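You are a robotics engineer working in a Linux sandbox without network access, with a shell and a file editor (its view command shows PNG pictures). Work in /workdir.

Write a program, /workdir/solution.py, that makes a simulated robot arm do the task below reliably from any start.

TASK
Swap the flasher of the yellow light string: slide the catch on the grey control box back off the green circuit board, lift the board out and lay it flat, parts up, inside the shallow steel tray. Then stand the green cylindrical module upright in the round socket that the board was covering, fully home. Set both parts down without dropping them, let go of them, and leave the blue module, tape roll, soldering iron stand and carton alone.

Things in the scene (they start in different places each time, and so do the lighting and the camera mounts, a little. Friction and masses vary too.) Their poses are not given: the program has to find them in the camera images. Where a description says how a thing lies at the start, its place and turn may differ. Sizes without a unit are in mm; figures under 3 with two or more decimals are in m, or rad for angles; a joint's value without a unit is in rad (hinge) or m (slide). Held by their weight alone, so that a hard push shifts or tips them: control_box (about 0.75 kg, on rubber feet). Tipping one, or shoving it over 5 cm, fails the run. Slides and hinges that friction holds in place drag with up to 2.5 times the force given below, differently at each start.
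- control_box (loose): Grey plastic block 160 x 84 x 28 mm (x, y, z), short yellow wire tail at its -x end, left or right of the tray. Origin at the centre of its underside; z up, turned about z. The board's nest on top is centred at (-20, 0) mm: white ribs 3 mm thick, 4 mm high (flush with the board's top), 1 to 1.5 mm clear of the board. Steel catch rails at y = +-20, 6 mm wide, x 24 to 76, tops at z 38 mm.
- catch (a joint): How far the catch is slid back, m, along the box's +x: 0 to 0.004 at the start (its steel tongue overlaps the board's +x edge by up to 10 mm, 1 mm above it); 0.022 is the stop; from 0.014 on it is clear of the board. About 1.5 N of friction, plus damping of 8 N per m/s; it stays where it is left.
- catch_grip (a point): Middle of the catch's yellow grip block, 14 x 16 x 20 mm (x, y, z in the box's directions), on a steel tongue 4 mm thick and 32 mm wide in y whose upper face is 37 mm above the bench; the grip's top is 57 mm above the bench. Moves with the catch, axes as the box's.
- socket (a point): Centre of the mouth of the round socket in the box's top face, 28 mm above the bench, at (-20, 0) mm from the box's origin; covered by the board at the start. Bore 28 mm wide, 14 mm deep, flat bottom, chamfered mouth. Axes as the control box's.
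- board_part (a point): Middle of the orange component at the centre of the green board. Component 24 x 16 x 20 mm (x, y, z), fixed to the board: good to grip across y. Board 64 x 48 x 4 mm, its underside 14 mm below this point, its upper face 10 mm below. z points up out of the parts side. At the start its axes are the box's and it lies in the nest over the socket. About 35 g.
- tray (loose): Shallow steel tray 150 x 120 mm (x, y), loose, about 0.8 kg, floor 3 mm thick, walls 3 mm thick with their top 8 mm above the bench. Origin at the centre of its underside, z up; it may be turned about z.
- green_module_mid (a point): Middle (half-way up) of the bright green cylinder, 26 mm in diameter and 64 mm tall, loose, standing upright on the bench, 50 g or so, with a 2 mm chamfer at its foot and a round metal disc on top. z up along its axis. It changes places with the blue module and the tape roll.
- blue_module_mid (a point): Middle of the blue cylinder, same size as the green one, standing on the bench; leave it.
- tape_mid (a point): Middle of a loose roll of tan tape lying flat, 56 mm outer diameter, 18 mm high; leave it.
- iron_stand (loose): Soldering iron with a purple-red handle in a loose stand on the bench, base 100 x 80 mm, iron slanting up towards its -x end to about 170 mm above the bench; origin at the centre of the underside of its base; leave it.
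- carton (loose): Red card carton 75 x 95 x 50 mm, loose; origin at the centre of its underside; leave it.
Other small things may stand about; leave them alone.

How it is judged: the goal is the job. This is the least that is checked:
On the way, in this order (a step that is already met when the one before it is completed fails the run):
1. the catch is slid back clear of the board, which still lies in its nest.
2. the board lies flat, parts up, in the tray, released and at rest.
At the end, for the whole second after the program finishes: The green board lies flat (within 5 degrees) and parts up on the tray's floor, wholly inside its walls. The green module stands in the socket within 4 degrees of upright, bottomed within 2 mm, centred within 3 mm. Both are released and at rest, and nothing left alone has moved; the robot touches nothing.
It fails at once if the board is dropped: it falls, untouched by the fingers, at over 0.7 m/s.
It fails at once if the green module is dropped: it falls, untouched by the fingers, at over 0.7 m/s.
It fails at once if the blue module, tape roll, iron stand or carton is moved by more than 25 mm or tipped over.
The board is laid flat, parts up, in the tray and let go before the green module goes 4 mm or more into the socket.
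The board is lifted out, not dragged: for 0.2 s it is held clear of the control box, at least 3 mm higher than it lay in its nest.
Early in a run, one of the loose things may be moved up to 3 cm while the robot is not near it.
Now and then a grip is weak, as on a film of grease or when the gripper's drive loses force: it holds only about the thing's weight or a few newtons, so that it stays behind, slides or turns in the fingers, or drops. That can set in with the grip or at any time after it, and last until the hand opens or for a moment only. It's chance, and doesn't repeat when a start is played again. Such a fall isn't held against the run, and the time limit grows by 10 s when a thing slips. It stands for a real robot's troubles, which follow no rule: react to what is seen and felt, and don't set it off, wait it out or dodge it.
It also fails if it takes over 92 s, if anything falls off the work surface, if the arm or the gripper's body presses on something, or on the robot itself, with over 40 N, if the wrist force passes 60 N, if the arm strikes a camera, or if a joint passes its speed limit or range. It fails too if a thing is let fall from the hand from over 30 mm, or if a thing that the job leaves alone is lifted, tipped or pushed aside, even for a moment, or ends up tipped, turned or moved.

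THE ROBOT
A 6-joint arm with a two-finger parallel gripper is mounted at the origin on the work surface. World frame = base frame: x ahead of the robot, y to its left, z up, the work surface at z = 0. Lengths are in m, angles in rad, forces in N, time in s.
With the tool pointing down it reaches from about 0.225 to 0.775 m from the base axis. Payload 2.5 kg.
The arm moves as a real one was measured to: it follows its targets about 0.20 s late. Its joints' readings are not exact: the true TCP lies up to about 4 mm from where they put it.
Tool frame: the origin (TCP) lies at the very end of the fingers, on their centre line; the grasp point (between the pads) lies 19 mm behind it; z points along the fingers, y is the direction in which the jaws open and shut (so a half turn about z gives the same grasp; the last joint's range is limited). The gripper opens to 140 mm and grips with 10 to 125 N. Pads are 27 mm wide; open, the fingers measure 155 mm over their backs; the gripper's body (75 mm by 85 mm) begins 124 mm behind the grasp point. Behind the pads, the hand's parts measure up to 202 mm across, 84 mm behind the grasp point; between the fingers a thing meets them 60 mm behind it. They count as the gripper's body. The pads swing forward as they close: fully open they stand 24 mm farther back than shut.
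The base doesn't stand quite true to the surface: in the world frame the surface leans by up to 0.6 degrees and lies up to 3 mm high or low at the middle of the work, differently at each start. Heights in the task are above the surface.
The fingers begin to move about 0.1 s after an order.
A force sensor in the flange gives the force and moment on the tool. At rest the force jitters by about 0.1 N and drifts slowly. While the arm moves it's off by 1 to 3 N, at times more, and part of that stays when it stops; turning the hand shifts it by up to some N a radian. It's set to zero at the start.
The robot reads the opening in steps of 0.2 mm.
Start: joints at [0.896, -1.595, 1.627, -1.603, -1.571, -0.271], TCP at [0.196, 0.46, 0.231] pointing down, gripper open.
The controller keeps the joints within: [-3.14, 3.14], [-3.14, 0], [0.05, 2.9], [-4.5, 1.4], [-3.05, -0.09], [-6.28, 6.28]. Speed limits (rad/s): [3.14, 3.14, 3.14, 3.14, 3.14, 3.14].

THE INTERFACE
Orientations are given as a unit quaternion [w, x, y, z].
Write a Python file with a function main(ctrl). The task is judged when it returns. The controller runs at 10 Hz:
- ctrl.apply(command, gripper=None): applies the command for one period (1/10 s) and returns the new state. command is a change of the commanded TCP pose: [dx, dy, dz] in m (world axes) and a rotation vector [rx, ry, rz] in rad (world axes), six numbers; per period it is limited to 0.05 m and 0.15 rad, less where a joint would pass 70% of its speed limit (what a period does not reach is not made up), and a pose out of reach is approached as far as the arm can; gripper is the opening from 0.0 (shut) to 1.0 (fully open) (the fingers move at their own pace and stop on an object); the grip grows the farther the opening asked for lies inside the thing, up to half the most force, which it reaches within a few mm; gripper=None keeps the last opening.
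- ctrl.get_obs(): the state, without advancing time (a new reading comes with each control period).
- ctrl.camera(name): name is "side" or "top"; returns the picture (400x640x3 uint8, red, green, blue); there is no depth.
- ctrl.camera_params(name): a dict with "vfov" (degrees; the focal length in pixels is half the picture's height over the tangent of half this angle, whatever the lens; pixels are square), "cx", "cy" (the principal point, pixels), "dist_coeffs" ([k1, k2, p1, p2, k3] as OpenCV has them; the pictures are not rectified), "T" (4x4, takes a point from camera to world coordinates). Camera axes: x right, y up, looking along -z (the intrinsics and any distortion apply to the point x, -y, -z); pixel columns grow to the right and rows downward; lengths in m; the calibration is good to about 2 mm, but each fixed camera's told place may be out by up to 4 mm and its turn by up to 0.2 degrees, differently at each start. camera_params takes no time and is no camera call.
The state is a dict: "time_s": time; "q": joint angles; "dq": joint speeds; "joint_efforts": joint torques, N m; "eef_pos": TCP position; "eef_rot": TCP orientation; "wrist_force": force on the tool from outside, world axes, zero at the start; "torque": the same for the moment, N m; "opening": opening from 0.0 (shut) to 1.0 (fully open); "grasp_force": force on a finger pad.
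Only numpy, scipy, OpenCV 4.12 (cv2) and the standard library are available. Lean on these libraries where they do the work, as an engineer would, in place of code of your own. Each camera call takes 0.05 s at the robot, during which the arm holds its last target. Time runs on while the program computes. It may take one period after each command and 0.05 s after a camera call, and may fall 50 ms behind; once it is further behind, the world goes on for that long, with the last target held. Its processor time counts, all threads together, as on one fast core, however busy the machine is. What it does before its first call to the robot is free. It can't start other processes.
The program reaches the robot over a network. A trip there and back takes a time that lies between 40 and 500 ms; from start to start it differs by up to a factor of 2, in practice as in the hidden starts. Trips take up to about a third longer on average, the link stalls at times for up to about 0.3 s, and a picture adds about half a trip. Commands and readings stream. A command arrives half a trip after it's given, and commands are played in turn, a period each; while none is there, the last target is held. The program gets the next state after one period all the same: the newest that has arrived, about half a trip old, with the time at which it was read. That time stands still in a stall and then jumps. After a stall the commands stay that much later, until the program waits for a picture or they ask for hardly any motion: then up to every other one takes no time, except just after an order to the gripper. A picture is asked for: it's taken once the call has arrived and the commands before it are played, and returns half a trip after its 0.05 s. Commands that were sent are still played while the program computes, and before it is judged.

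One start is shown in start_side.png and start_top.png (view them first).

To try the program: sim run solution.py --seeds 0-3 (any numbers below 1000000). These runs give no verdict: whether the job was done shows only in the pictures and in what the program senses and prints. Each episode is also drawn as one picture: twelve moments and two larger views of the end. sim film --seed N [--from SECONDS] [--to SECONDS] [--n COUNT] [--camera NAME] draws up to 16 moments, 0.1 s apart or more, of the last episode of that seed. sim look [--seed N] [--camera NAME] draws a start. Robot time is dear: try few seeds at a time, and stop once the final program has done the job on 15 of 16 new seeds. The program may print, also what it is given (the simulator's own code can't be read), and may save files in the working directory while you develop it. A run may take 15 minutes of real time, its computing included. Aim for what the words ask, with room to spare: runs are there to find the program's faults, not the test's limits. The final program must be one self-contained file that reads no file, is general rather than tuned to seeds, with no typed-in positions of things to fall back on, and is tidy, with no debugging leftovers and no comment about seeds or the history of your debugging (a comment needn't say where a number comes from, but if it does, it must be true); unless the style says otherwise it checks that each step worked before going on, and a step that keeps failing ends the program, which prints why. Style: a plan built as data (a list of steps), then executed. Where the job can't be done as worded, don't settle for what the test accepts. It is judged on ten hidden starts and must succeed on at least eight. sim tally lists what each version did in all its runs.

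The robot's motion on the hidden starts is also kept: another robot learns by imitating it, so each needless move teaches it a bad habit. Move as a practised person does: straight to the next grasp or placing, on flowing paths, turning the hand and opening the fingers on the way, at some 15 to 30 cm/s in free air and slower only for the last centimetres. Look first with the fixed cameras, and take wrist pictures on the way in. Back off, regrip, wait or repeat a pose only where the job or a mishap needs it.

View /workdir/start_side.png

View /workdir/start_top.png

```bash
cd /workdir; ls -la; sim --help; sim run --help; sim look --help; sim film --help; nproc; python3 -V
```

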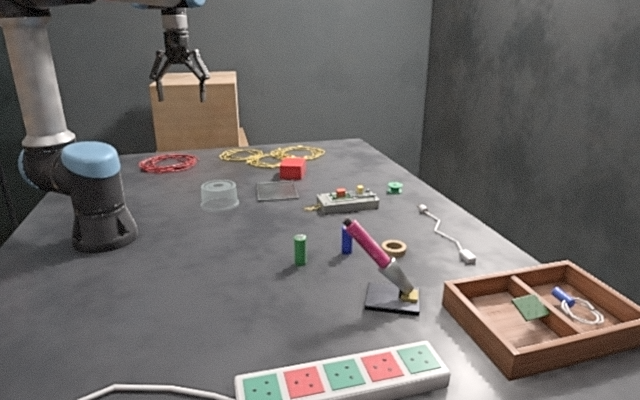

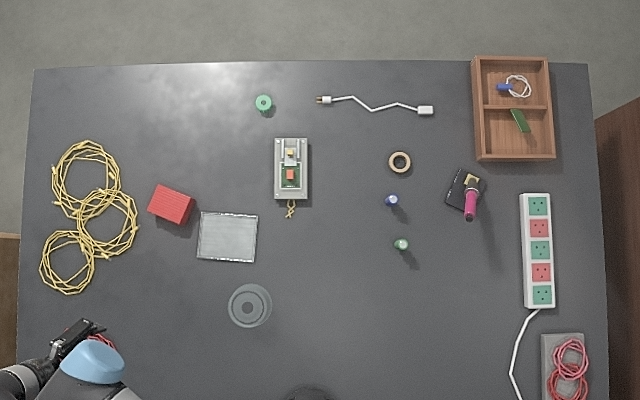

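```text
total 748
drwxr-xr-x  3 agent agent   4096 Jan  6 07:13 .
drwxr-xr-x 23 root  root    4096 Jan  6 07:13 ..
drwxr-xr-x  2 agent agent   4096 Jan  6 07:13 pics
-rw-r--r--  1 agent agent 388080 Jan  1  1970 start_side.png
-rw-r--r--  1 agent agent 364290 Jan  1  1970 start_top.png
usage: sim [-h] {run,look,film,tally} ...

positional arguments:
  {run,look,film,tally}

options:
  -h, --help            show this help message and exit
usage: sim run [-h] [--seeds SEEDS] [--film] program

positional arguments:
  program

options:
  -h, --help     show this help message and exit
  --seeds SEEDS
  --film
usage: sim look [-h] [--seed SEED] [--camera CAMERA]

options:
  -h, --help       show this help message and exit
  --seed SEED
  --camera CAMERA
usage: sim film [-h] [--seed SEED] [--from START] [--to STOP] [--n N]
                [--camera CAMERA]

options:
  -h, --help       show this help message and exit
  --seed SEED
  --from START
  --to STOP
  --n N
  --camera CAMERA
4
Python 3.13.15
```

```bash
cd /workdir; for s in 0 1 2; do sim look --seed $s; done; sim look --seed 3 --camera top; ls -la pics; sim tally; python3 -c "import cv2,scipy;print(cv2.__version__,scipy.__version__)"; pip list 2>/dev/null
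```

```text
picture: /workdir/pics/look_1.png
picture: /workdir/pics/look_2.png
picture: /workdir/pics/look_3.png
picture: /workdir/pics/look_4.png
total 1508
drwxr-xr-x 2 agent agent   4096 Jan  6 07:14 .
drwxr-xr-x 3 agent agent   4096 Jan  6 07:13 ..
-rw-r--r-- 1 agent agent 385152 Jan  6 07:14 look_1.png
-rw-r--r-- 1 agent agent 377354 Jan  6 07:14 look_2.png
-rw-r--r-- 1 agent agent 394597 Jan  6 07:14 look_3.png
-rw-r--r-- 1 agent agent 367277 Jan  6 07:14 look_4.png
no runs yet
4.12.0 1.16.1
```

View /workdir/pics/look_1.png

View /workdir/pics/look_4.png

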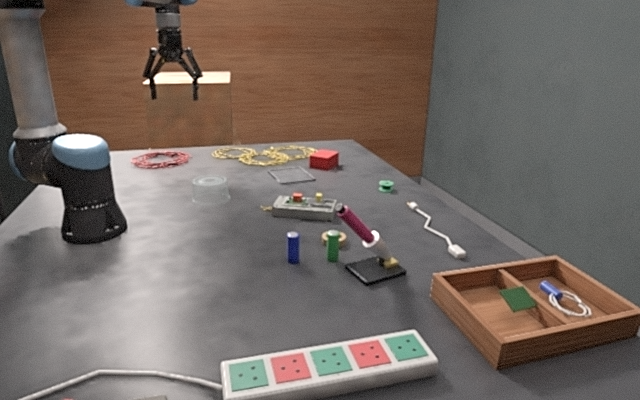

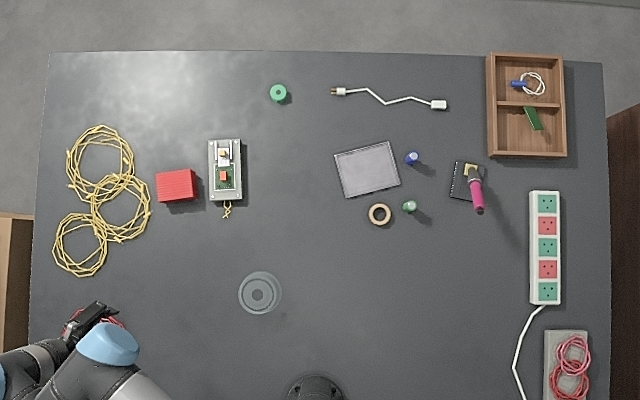

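```bash
cd /workdir; mkdir -p data dev; cat > dev/cap.py <<'E'
import numpy as np, pickle, time, os
def main(ctrl):
    d={'obs':ctrl.get_obs(),'p':{n:ctrl.camera_params(n) for n in('top','side')},'im':{'top':[],'side':[]}}
    ts=[]
    for n in ('top','side','top','side'):
        d['im'][n].append(ctrl.camera(n)); ts.append(ctrl.get_obs()['time_s'])
    k=len([f for f in os.listdir('/workdir/data') if f.startswith('cap')])
    fn='/workdir/data/cap_%d.pkl'%(abs(int(d['p']['top']['T'][0][3]*1e7)))
    pickle.dump(d,open(fn,'wb'))
    print(fn,ts); print(d['obs']); print(d['p'])
E
time sim run dev/cap.py --seeds 0-3; ls data pics
```

```text
seed 0: ran (1.92 s)
  peaks (forces smoothed over 0.04 s; joint_speed as a share of its limit): {'wrist_N': 0.02, 'joint_speed': 0.0}
  printed:
    /workdir/data/cap_4170013.pkl [0.1167, 0.25, 0.4417, 0.5917]
    {'time_s': 0.0, 'q': array([ 0.895668, -1.594512,  1.627248, -1.603488, -1.5708  , -0.271368]), 'dq': array([ 4.57528344e-04, -3.67428667e-05,  3.17214435e-04, -1.66258634e-03,
            1.02819340e-04, -5.40102022e-04]), 'joint_efforts': array([-1.42051430e-02, -2.29453683e+01, -2.36846854e+01, -2.62267640e+00,
           -1.51358047e-02,  1.64564816e-03]), 'eef_pos': array([0.19645612, 0.45977406, 0.23117984]), 'eef_rot': array([ 8.55434972e-06,  8.34529529e-01,  5.50963215e-01, -2.05283315e-05]), 'wrist_force': array([0., 0., 0.]), 'torque': array([-4.91877605e-05, -6.92087504e-04,  4.18650929e-04]), 'grasp_force': 0.0, 'opening': 1.0006857142857142}
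    {'top': {'vfov': 47.01675184359465, 'cx': 320.0506289809271, 'cy': 201.3597484870345, 'dist_coeffs': array([-0.10208942,  0.        ,  0.        ,  0.        ,  0.        ]), 'T': array([[-0.00591752,  0.99372168, -0.11172383,  0.41700139],
           [-0.9999767 , -0.00626054, -0.00271967, -0.03363848],
           [-0.00340205,  0.11170514,  0.99373557,  1.19529551],
           [ 0.        ,  0.        ,  0.        ,  1.        ]])}, 'side': {'vfov': 49.15623420605541, 'cx': 314.1971442251671, 'cy': 194.26823493123243, 'dist_coeffs': array([-0.06324114,  0.        ,  0.        ,  0.        ,  0.        ]), 'T': array([[ 0.96632619,  0.07998818, -0.24457226,  0.26938806],
           [-0.25717318,  0.33234007, -0.90742054, -1.06685228],
           [ 0.00869824,  0.93976165,  0.34171973,  0.45296404],
           [ 0.        ,  0.        ,  0.        ,  1.        ]])}}
seed 1: ran (1.76 s)
  peaks (forces smoothed over 0.04 s; joint_speed as a share of its limit): {'wrist_N': 0.02, 'joint_speed': 0.0}
  printed:
    /workdir/data/cap_4118341.pkl [0.1, 0.2167, 0.3167, 0.4417]
    {'time_s': 0.0, 'q': array([ 0.895704, -1.594488,  1.6272  , -1.603524, -1.570788, -0.271284]), 'dq': array([-2.06057309e-04,  8.98249014e-05, -5.50152049e-04,  2.32523296e-04,
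            5.38836973e-04,  6.44456195e-04]), 'joint_efforts': array([-2.33471942e-01, -2.25282319e+01, -2.37083314e+01, -2.64068672e+00,
           -1.54183817e-02,  3.90506823e-03]), 'eef_pos': array([0.19645581, 0.45980802, 0.23119548]), 'eef_rot': array([-6.36923740e-06,  8.34542752e-01,  5.50943186e-01,  6.17891842e-06]), 'wrist_force': array([0., 0., 0.]), 'torque': array([0.00802169, 0.00534748, 0.00302266]), 'grasp_force': 0.0, 'opening': 1.0006857142857142}
    {'top': {'vfov': 47.01675184359465, 'cx': 320.0506289809271, 'cy': 201.3597484870345, 'dist_coeffs': array([-0.10208942,  0.        ,  0.        ,  0.        ,  0.        ]), 'T': array([[-2.01368189e-02,  9.93416764e-01, -1.12772518e-01,
             4.11834168e-01],
           [-9.99796602e-01, -2.01350758e-02,  1.15454809e-03,
            -1.65011499e-02],
           [-1.12373575e-03,  1.12772829e-01,  9.93620162e-01,
             1.21626610e+00],
           [ 0.00000000e+00,  0.00000000e+00,  0.00000000e+00,
             1.00000000e+00]])}, 'side': {'vfov': 49.15623420605541, 'cx': 314.1971442251671, 'cy': 194.26823493123243, 'dist_coeffs': array([-0.06324114,  0.        ,  0.        ,  0.        ,  0.        ]), 'T': array([[ 0.96293948,  0.12680991, -0.23804791,  0.2727277 ],
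           [-0.26767682,  0.34094418, -0.90116935, -1.04951965],
           [-0.03311616,  0.93149145,  0.36225268,  0.47289123],
           [ 0.        ,  0.        ,  0.        ,  1.        ]])}}
seed 2: ran (1.95 s)
  peaks (forces smoothed over 0.04 s; joint_speed as a share of its limit): {'wrist_N': 0.04, 'joint_speed': 0.0}
  printed:
    /workdir/data/cap_4092958.pkl [0.2167, 0.3417, 0.4917, 0.6167]
    {'time_s': 0.0, 'q': array([ 0.895752, -1.594488,  1.627224, -1.603488, -1.570824, -0.27126 ]), 'dq': array([-0.00013402, -0.00030311,  0.00019677,  0.00023634,  0.00028121,
           -0.00064359]), 'joint_efforts': array([ 3.82852730e-02, -2.30522072e+01, -2.36782132e+01, -2.61797564e+00,
           -1.35382327e-02, -2.95193575e-03]), 'eef_pos': array([0.19643031, 0.45979337, 0.23118008]), 'eef_rot': array([ 1.99760725e-05,  8.34536141e-01,  5.50953201e-01, -1.68411486e-05]), 'wrist_force': array([0., 0., 0.]), 'torque': array([-0.00012314,  0.00116538,  0.0008788 ]), 'grasp_force': 0.0, 'opening': 1.0006857142857142}
    {'top': {'vfov': 47.01675184359465, 'cx': 320.0506289809271, 'cy': 201.3597484870345, 'dist_coeffs': array([-0.10208942,  0.        ,  0.        ,  0.        ,  0.        ]), 'T': array([[ 0.01482264,  0.99297125, -0.11742394,  0.40929588],
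           [-0.9996884 ,  0.01707605,  0.01820761, -0.00770658],
           [ 0.02008477,  0.11711747,  0.99291495,  1.21766981],
           [ 0.        ,  0.        ,  0.        ,  1.        ]])}, 'side': {'vfov': 49.15623420605541, 'cx': 314.1971442251671, 'cy': 194.26823493123243, 'dist_coeffs': array([-0.06324114,  0.        ,  0.        ,  0.        ,  0.        ]), 'T': array([[ 0.96252609,  0.09098921, -0.25546917,  0.26368776],
           [-0.27094777,  0.36239288, -0.89177279, -1.05045953],
           [ 0.01143851,  0.92757338,  0.37346592,  0.48342157],
           [ 0.        ,  0.        ,  0.        ,  1.        ]])}}
seed 3: ran (1.76 s)
  peaks (forces smoothed over 0.04 s; joint_speed as a share of its limit): {'wrist_N': 0.03, 'joint_speed': 0.0}
  printed:
    /workdir/data/cap_4126132.pkl [0.1, 0.2083, 0.3167, 0.4333]
    {'time_s': 0.0, 'q': array([ 0.895716, -1.594488,  1.6272  , -1.6035  , -1.570752, -0.271296]), 'dq': array([-1.10969917e-04,  3.75568292e-04,  2.03817535e-04,  5.04901952e-05,
            3.19839507e-04, -4.22896910e-04]), 'joint_efforts': array([ 2.67039390e-01, -2.31414459e+01, -2.36736049e+01, -2.60981303e+00,
            5.32521615e-03, -5.90473279e-04]), 'eef_pos': array([0.19643547, 0.45981167, 0.23119308]), 'eef_rot': array([-1.98131140e-05,  8.34536141e-01,  5.50953200e-01, -1.07698922e-05]), 'wrist_force': array([0., 0., 0.]), 'torque': array([-0.00631503,  0.00098911,  0.00481411]), 'grasp_force': 0.0, 'opening': 1.0006857142857142}
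    {'top': {'vfov': 47.01675184359465, 'cx': 320.0506289809271, 'cy': 201.3597484870345, 'dist_coeffs': array([-0.10208942,  0.        ,  0.        ,  0.        ,  0.        ]), 'T': array([[ 0.02337982,  0.9950887 , -0.09618664,  0.41261326],
           [-0.99965623,  0.02212769, -0.01406403, -0.01968456],
           [-0.01186657,  0.09648239,  0.99526395,  1.21617995],
           [ 0.        ,  0.        ,  0.        ,  1.        ]])}, 'side': {'vfov': 49.15623420605541, 'cx': 314.1971442251671, 'cy': 194.26823493123243, 'dist_coeffs': array([-0.06324114,  0.        ,  0.        ,  0.        ,  0.        ]), 'T': array([[ 0.96347759,  0.07388789, -0.25739369,  0.24442223],
           [-0.26711892,  0.33312888, -0.90425253, -1.04367653],
           [ 0.01893196,  0.93998177,  0.34069906,  0.44762509],
           [ 0.        ,  0.        ,  0.        ,  1.        ]])}}
4 run
data:
cap_4092958.pkl
cap_4118341.pkl
cap_4126132.pkl
cap_4170013.pkl

pics:
look_1.png
look_2.png
look_3.png
look_4.png

real	0m4.444s
user	0m0.021s
sys	0m0.005s
```

```bash
cd /workdir; cat > dev/zoom.py <<'E'
import pickle,cv2,numpy as np
fs=['4170013','4118341','4092958','4126132']
rows=[];rows2=[]
for f in fs:
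    d=pickle.load(open(f'data/cap_{f}.pkl','rb'))
    a,b=d['im']['top']; print(np.std(a.astype(float)-b))
    rows.append(cv2.resize(a[110:280,140:500],None,fx=2.6,fy=2.6,interpolation=cv2.INTER_CUBIC))
    a=d['im']['side'][0]
    rows2.append(cv2.resize(a[140:310,160:520],None,fx=2.6,fy=2.6,interpolation=cv2.INTER_CUBIC))
for n,r in(('t',rows),('s',rows2)):
    cv2.imwrite(f'pics/z{n}.png',np.vstack([np.hstack(r[:2]),np.hstack(r[2:])])[...,::-1])
E
python3 dev/zoom.py
```

View /workdir/pics/zt.png

View /workdir/pics/zs.png

```text
3.3128957516762596
3.258649902572996
3.4349561385889458
3.288820494089557
```

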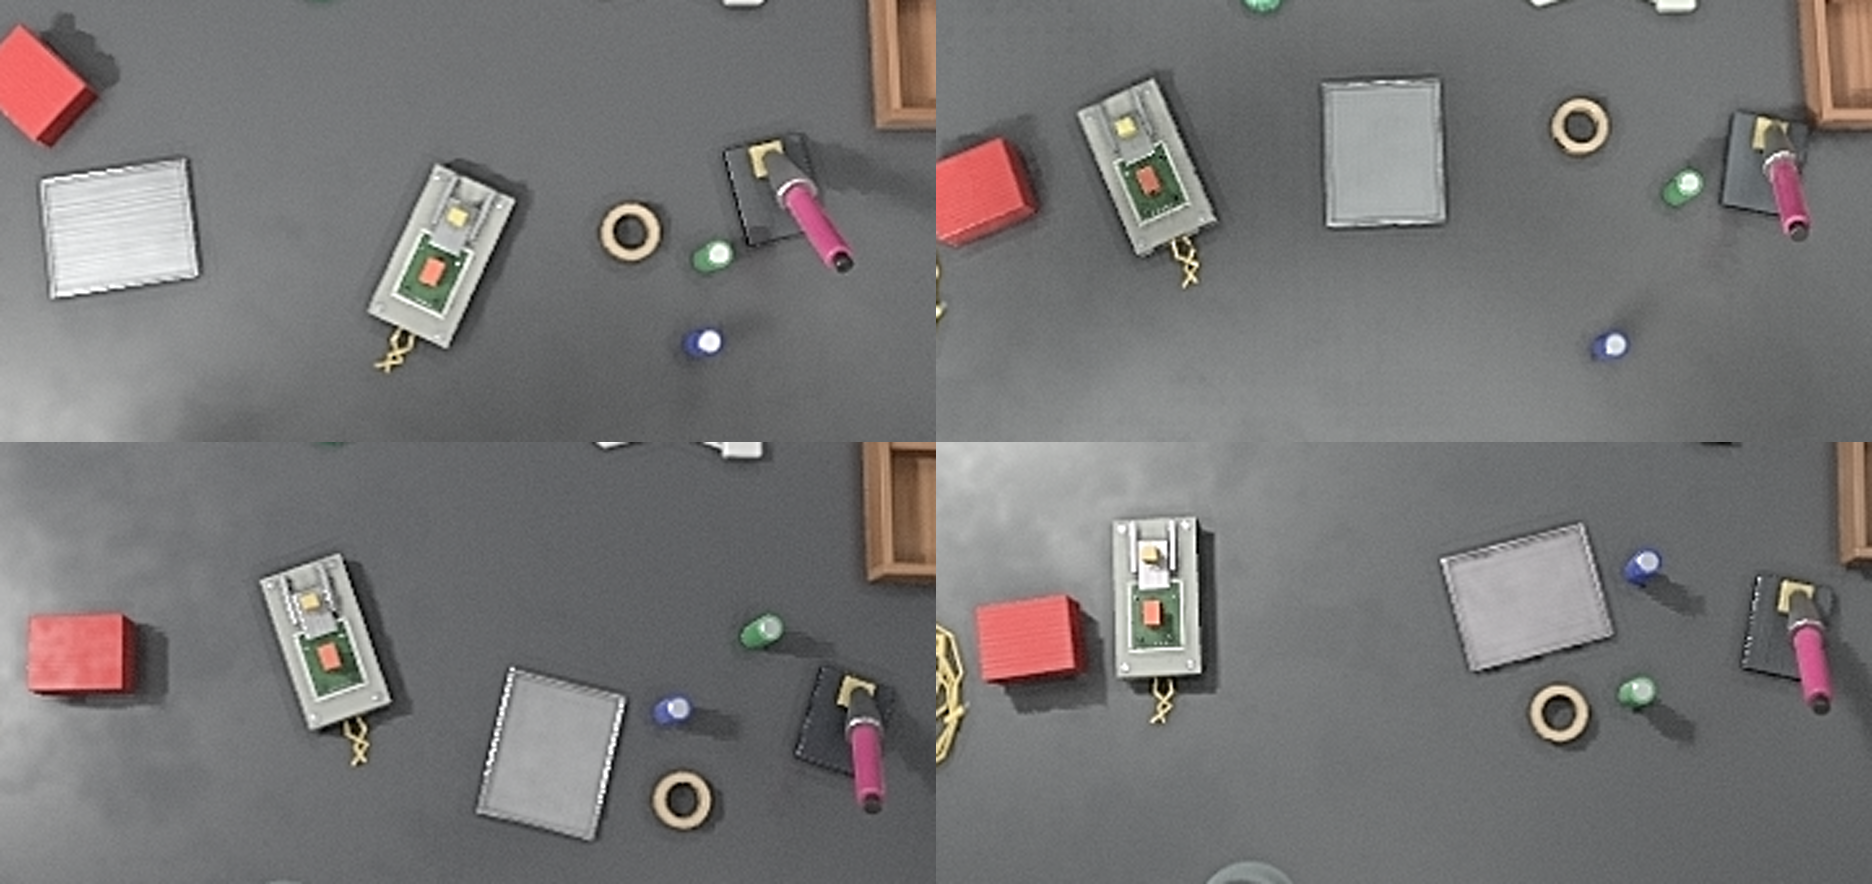

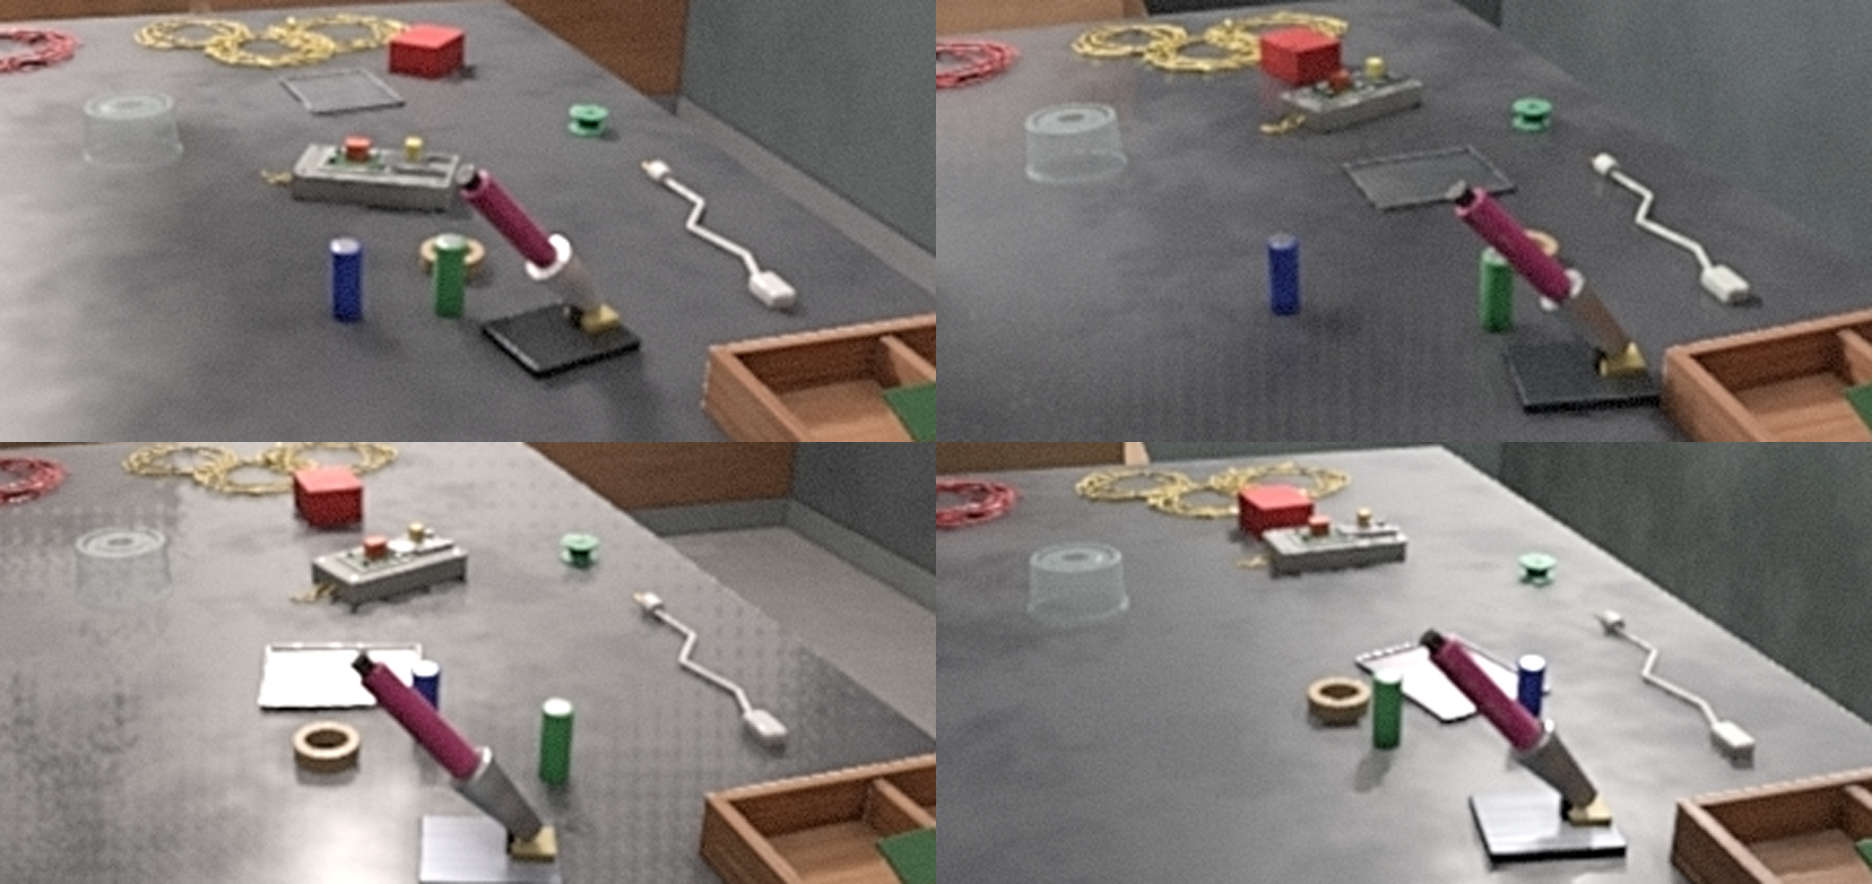

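```bash
cd /workdir; mkdir -p looks; for s in $(seq 100 147); do for c in top side; do f=$(sim look --seed $s --camera $c | awk '{print $2}'); mv $f looks/${c}_$s.png; done; done
python3 - <<'E'
import cv2,numpy as np
ims=[cv2.imread(f'looks/top_{s}.png')[70:340,120:520] for s in range(100,125)]
print(cv2.imread('looks/top_100.png').shape)
cv2.imwrite('pics/m.png',np.vstack([np.hstack(ims[i*5:i*5+5]) for i in range(5)]))
ims=[cv2.imread(f'looks/side_{s}.png')[130:330,180:480] for s in range(100,136)]
cv2.imwrite('pics/m2.png',np.vstack([np.hstack(ims[i*6:i*6+6]) for i in range(6)]))
E
```

View /workdir/pics/m.png

View /workdir/pics/m2.png

```text
(400, 640, 3)
```

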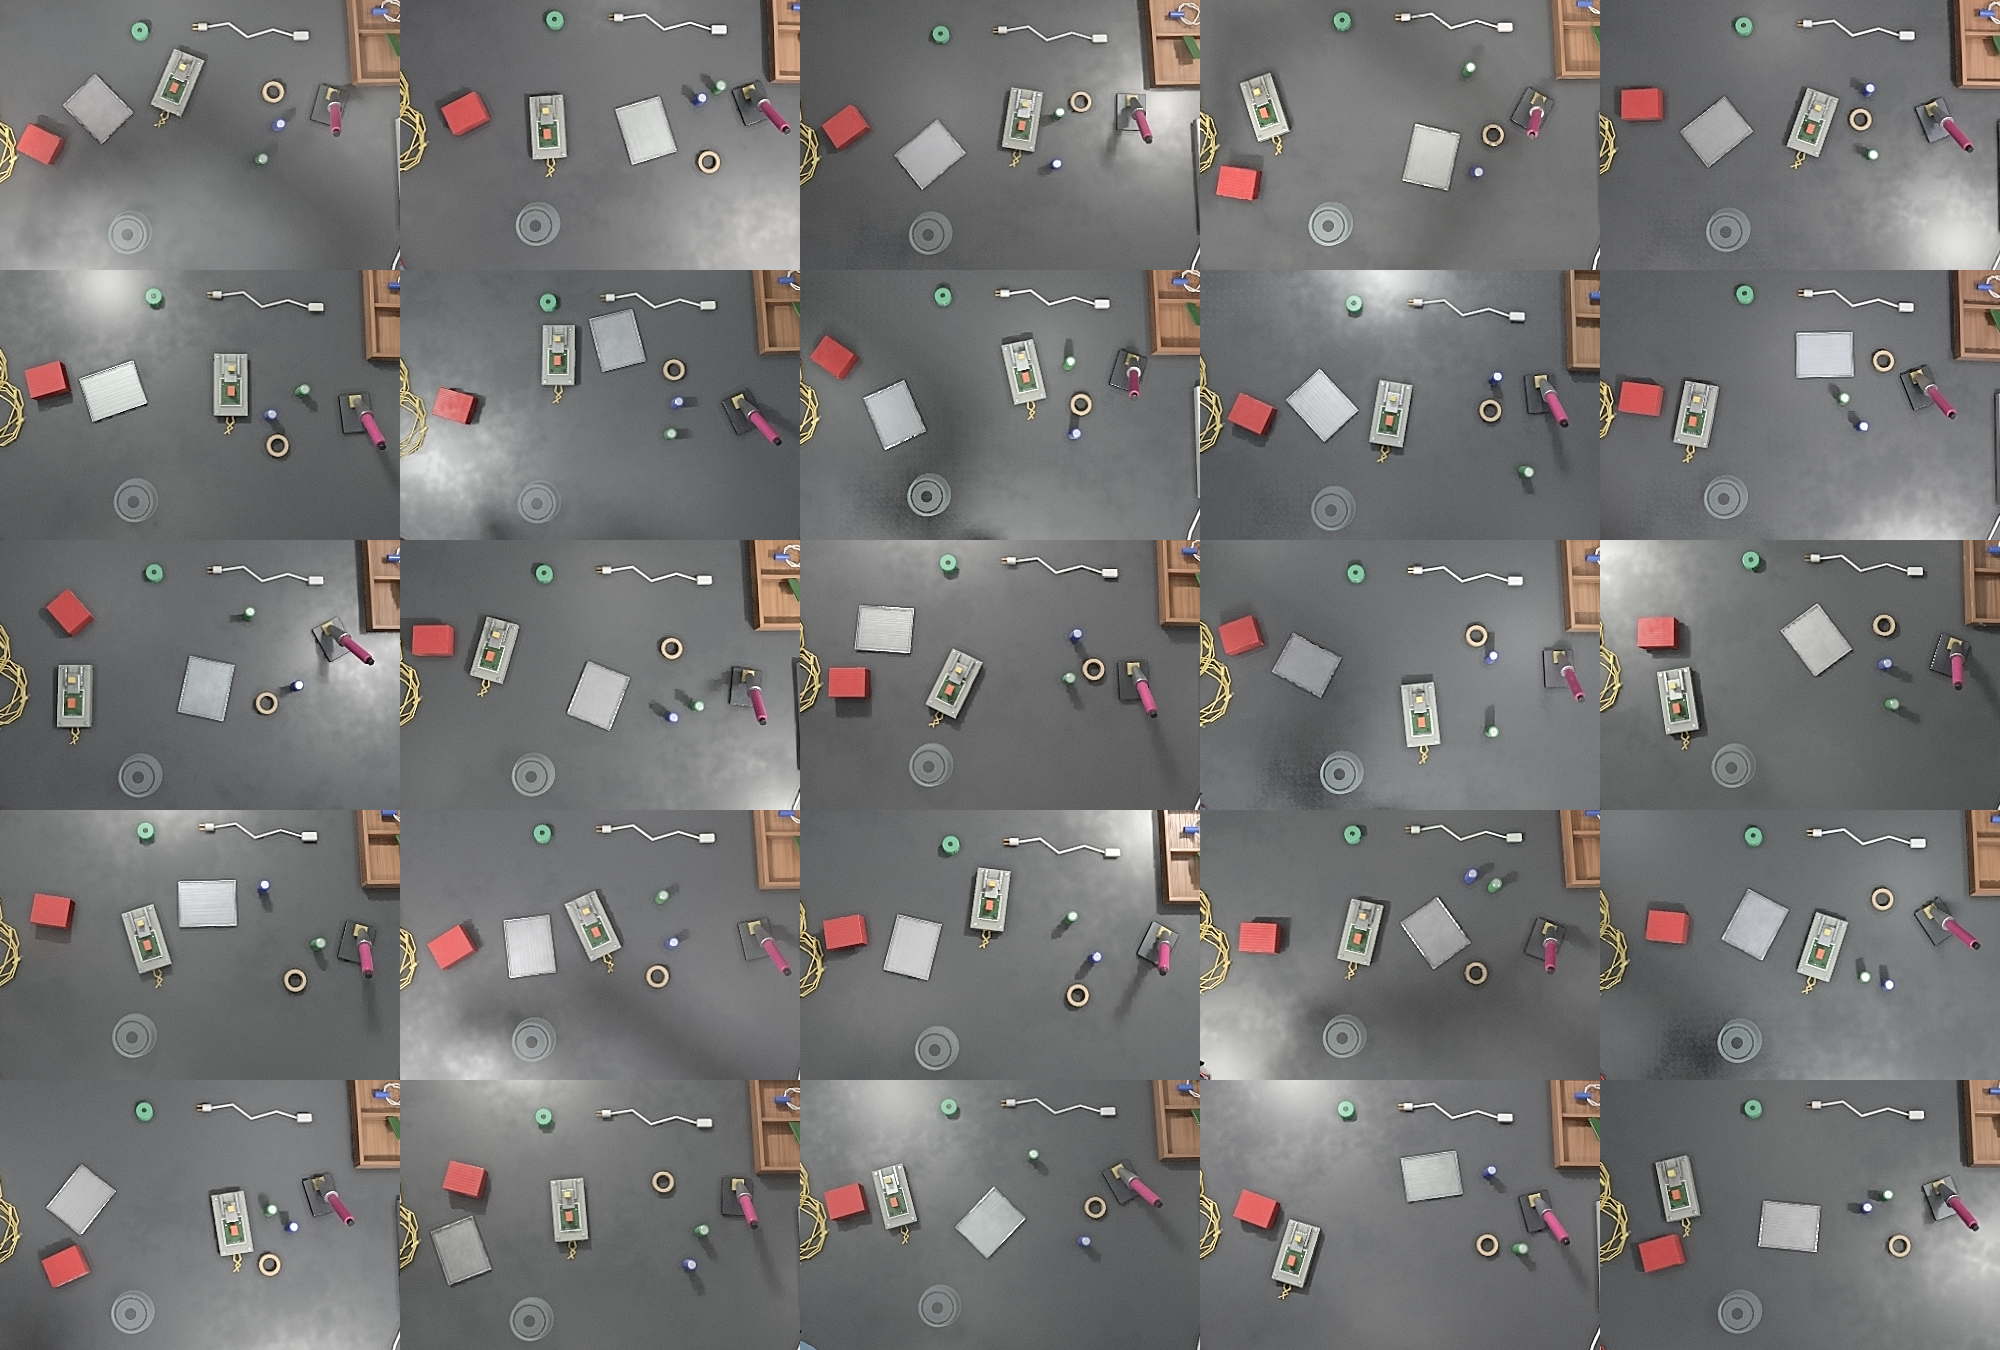

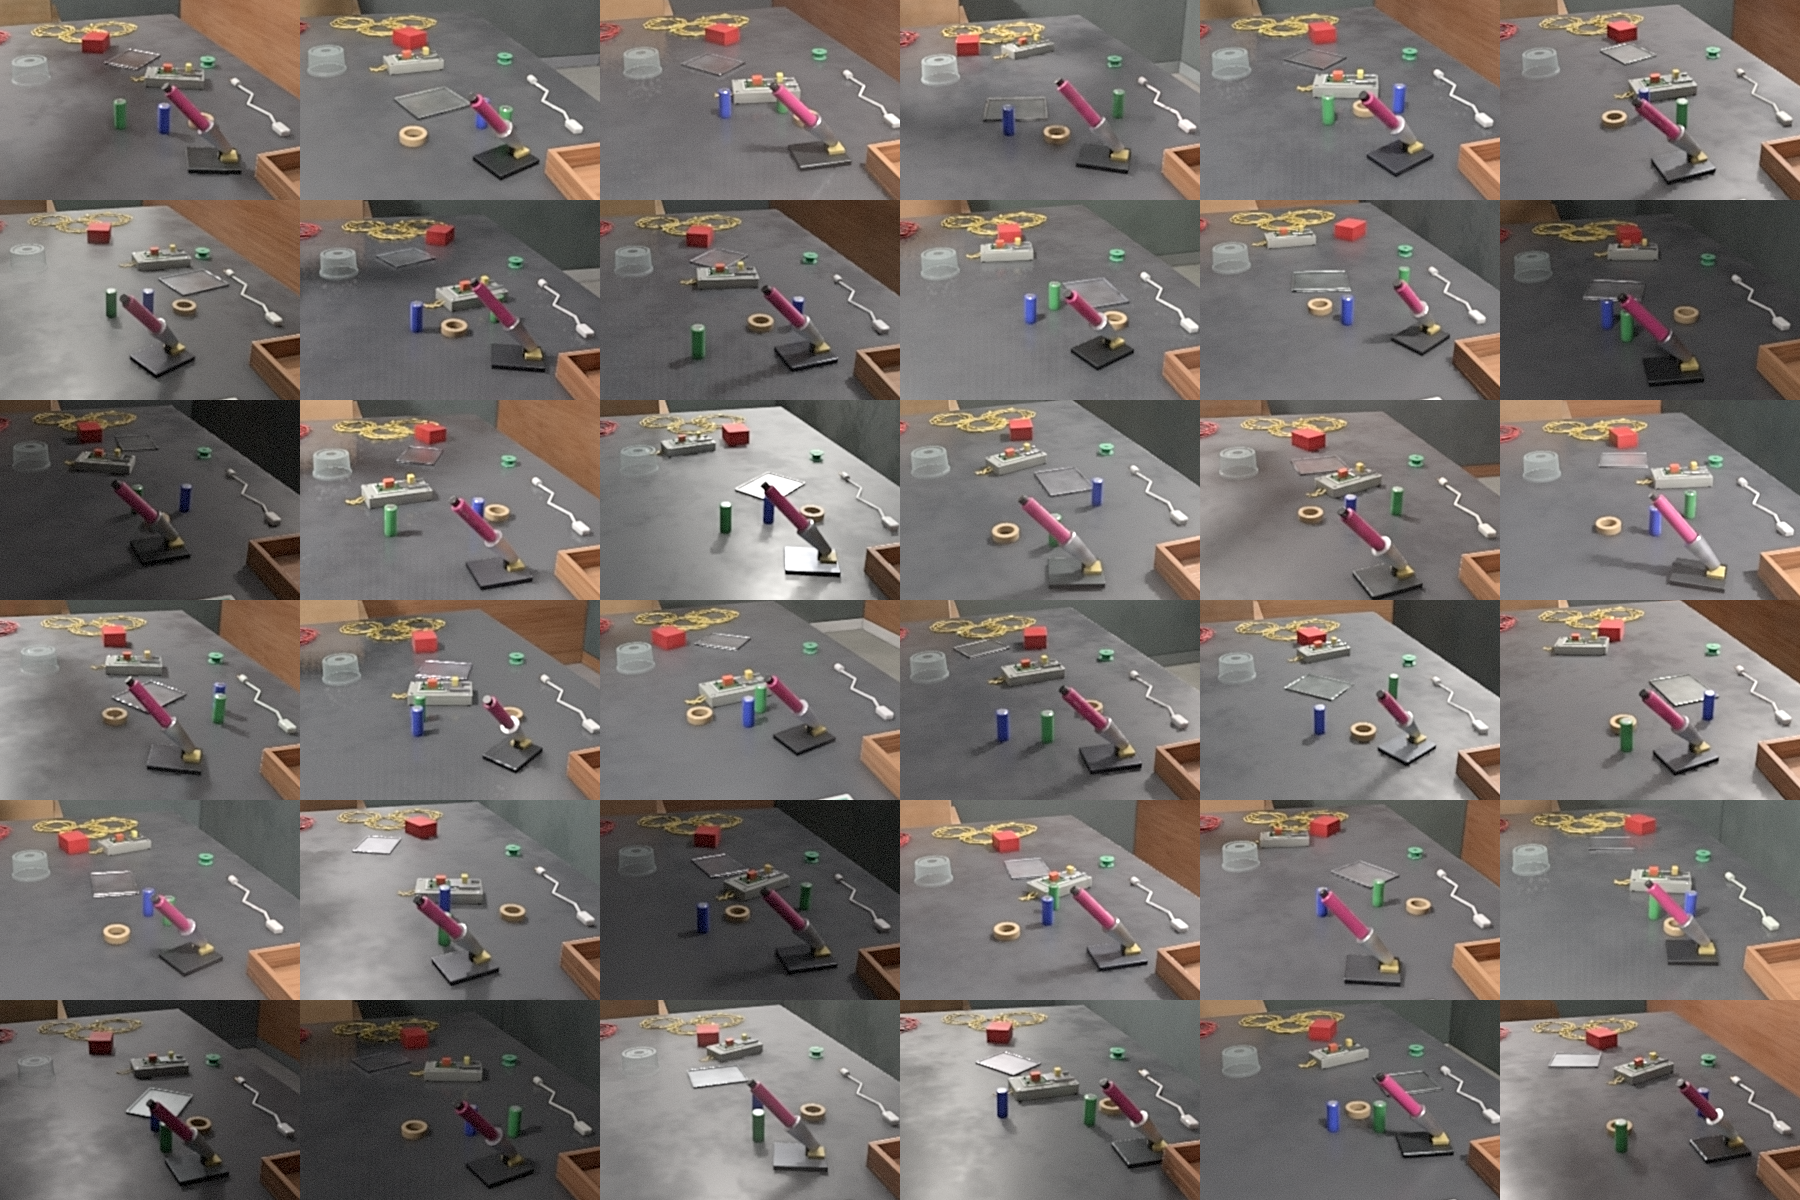

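```bash
cd /workdir; cat > dev/common.py <<'E'
import pickle,cv2,numpy as np,glob
class Cam:
    def __init__(s,p):
        f=200/np.tan(np.radians(p['vfov'])/2)
        s.K=np.array([[f,0,p['cx']],[0,f,p['cy']],[0,0,1]]); s.d=np.array(p['dist_coeffs'],float)
        T=np.array(p['T']); s.R=(T[:3,:3]*[1,-1,-1]).T; s.c=T[:3,3]
    def proj(s,P):
        P=np.asarray(P,float); q=(P-s.c)@s.R.T; u=q[...,:2]/q[...,2:]
        u=u*(1+s.d[0]*(u**2).sum(-1,keepdims=True))
        return u*s.K[0,0]+s.K[:2,2]
    def back(s,uv,z):
        u=cv2.undistortPoints(np.array(uv,float).reshape(-1,1,2),s.K,s.d).reshape(-1,2)
        r=np.c_[u,np.ones(len(u))]@s.R
        return (s.c+r*((z-s.c[2])/r[:,2:])).squeeze()
def plan(cam,im,c,yaw,z,hx,hy,res):
    X,Y=np.meshgrid(np.arange(hx,-hx-1e-9,-res),np.arange(hy,-hy-1e-9,-res),indexing='ij')
    P=np.stack([c[0]+X*np.cos(yaw)-Y*np.sin(yaw),c[1]+X*np.sin(yaw)+Y*np.cos(yaw),X*0+z],-1)
    m=cam.proj(P).astype(np.float32)
    return cv2.remap(im,m[...,0],m[...,1],cv2.INTER_CUBIC)
E
cat > dev/z2.py <<'E'
from common import *
fs=['4170013','4118341','4092958','4126132']
pts=[[(306,214),(316,193),(415,208)],[(222,180),(213,159),(429,181)],[(267,193),(259,171),(435,182)],[(223,176),(222,153),(410,206)]]
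r=[];r2=[]
for f,p in zip(fs,pts):
    d=pickle.load(open(f'data/cap_{f}.pkl','rb')); cam=Cam(d['p']['top']); im=d['im']['top'][0]
    o=cam.back(p[0],.052); y=cam.back(p[1],.057); g=cam.back(p[2],.064); print(o,y,g,np.linalg.norm(o-y))
    yaw=np.arctan2(*(y-o)[[1,0]])
    r.append(plan(cam,im,o+.02*(y-o)/np.linalg.norm(y-o),yaw,.032,.095,.055,.00025))
    r2.append(plan(cam,im,g,0,.064,.04,.055,.00025))
    hsv=cv2.cvtColor(im,cv2.COLOR_RGB2HSV)
    for q in p[:2]: print(im[q[1],q[0]],hsv[q[1],q[0]])
    print(hsv[p[0][1]+7,p[0][0]],hsv[p[2][1]+2,p[2][0]-5])
cv2.imwrite('pics/z.png',np.vstack([np.hstack(r),np.hstack(r2)])[...,::-1])
E
python3 dev/z2.py
```

View /workdir/pics/z.png

```text
[0.51402224 0.00473759 0.052     ] [ 0.56604359 -0.02053479  0.057     ] [ 0.52612758 -0.26602645  0.064     ] 0.058050965958605885
[250 150 125] [  6 128 250]
[244 234 166] [ 26  82 244]
[ 42  63 126] [ 65  80 149]
[0.60444117 0.23348978 0.052     ] [0.65905784 0.25627628 0.057     ] [ 0.58921591 -0.29661574  0.064     ] 0.05939027876235874
[193 116  97] [  6 127 193]
[242 236 167] [ 28  79 242]
[ 51  58 105] [ 65  89 143]
[0.56633464 0.10686479 0.052     ] [0.62215857 0.12854427 0.057     ] [ 0.60090356 -0.32354522  0.064     ] 0.06009418154094242
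[232 143 122] [  6 121 232]
[232 214 156] [ 23  84 232]
[ 55  56 127] [ 67  99 141]
[0.58520399 0.24835407 0.052     ] [0.64438639 0.25266062 0.057     ] [ 0.51726099 -0.23026025  0.064     ] 0.0595491591210711
[252 158 135] [  6 118 252]
[251 232 180] [ 22  72 251]
[ 51  46 143] [ 66  61 154]
```

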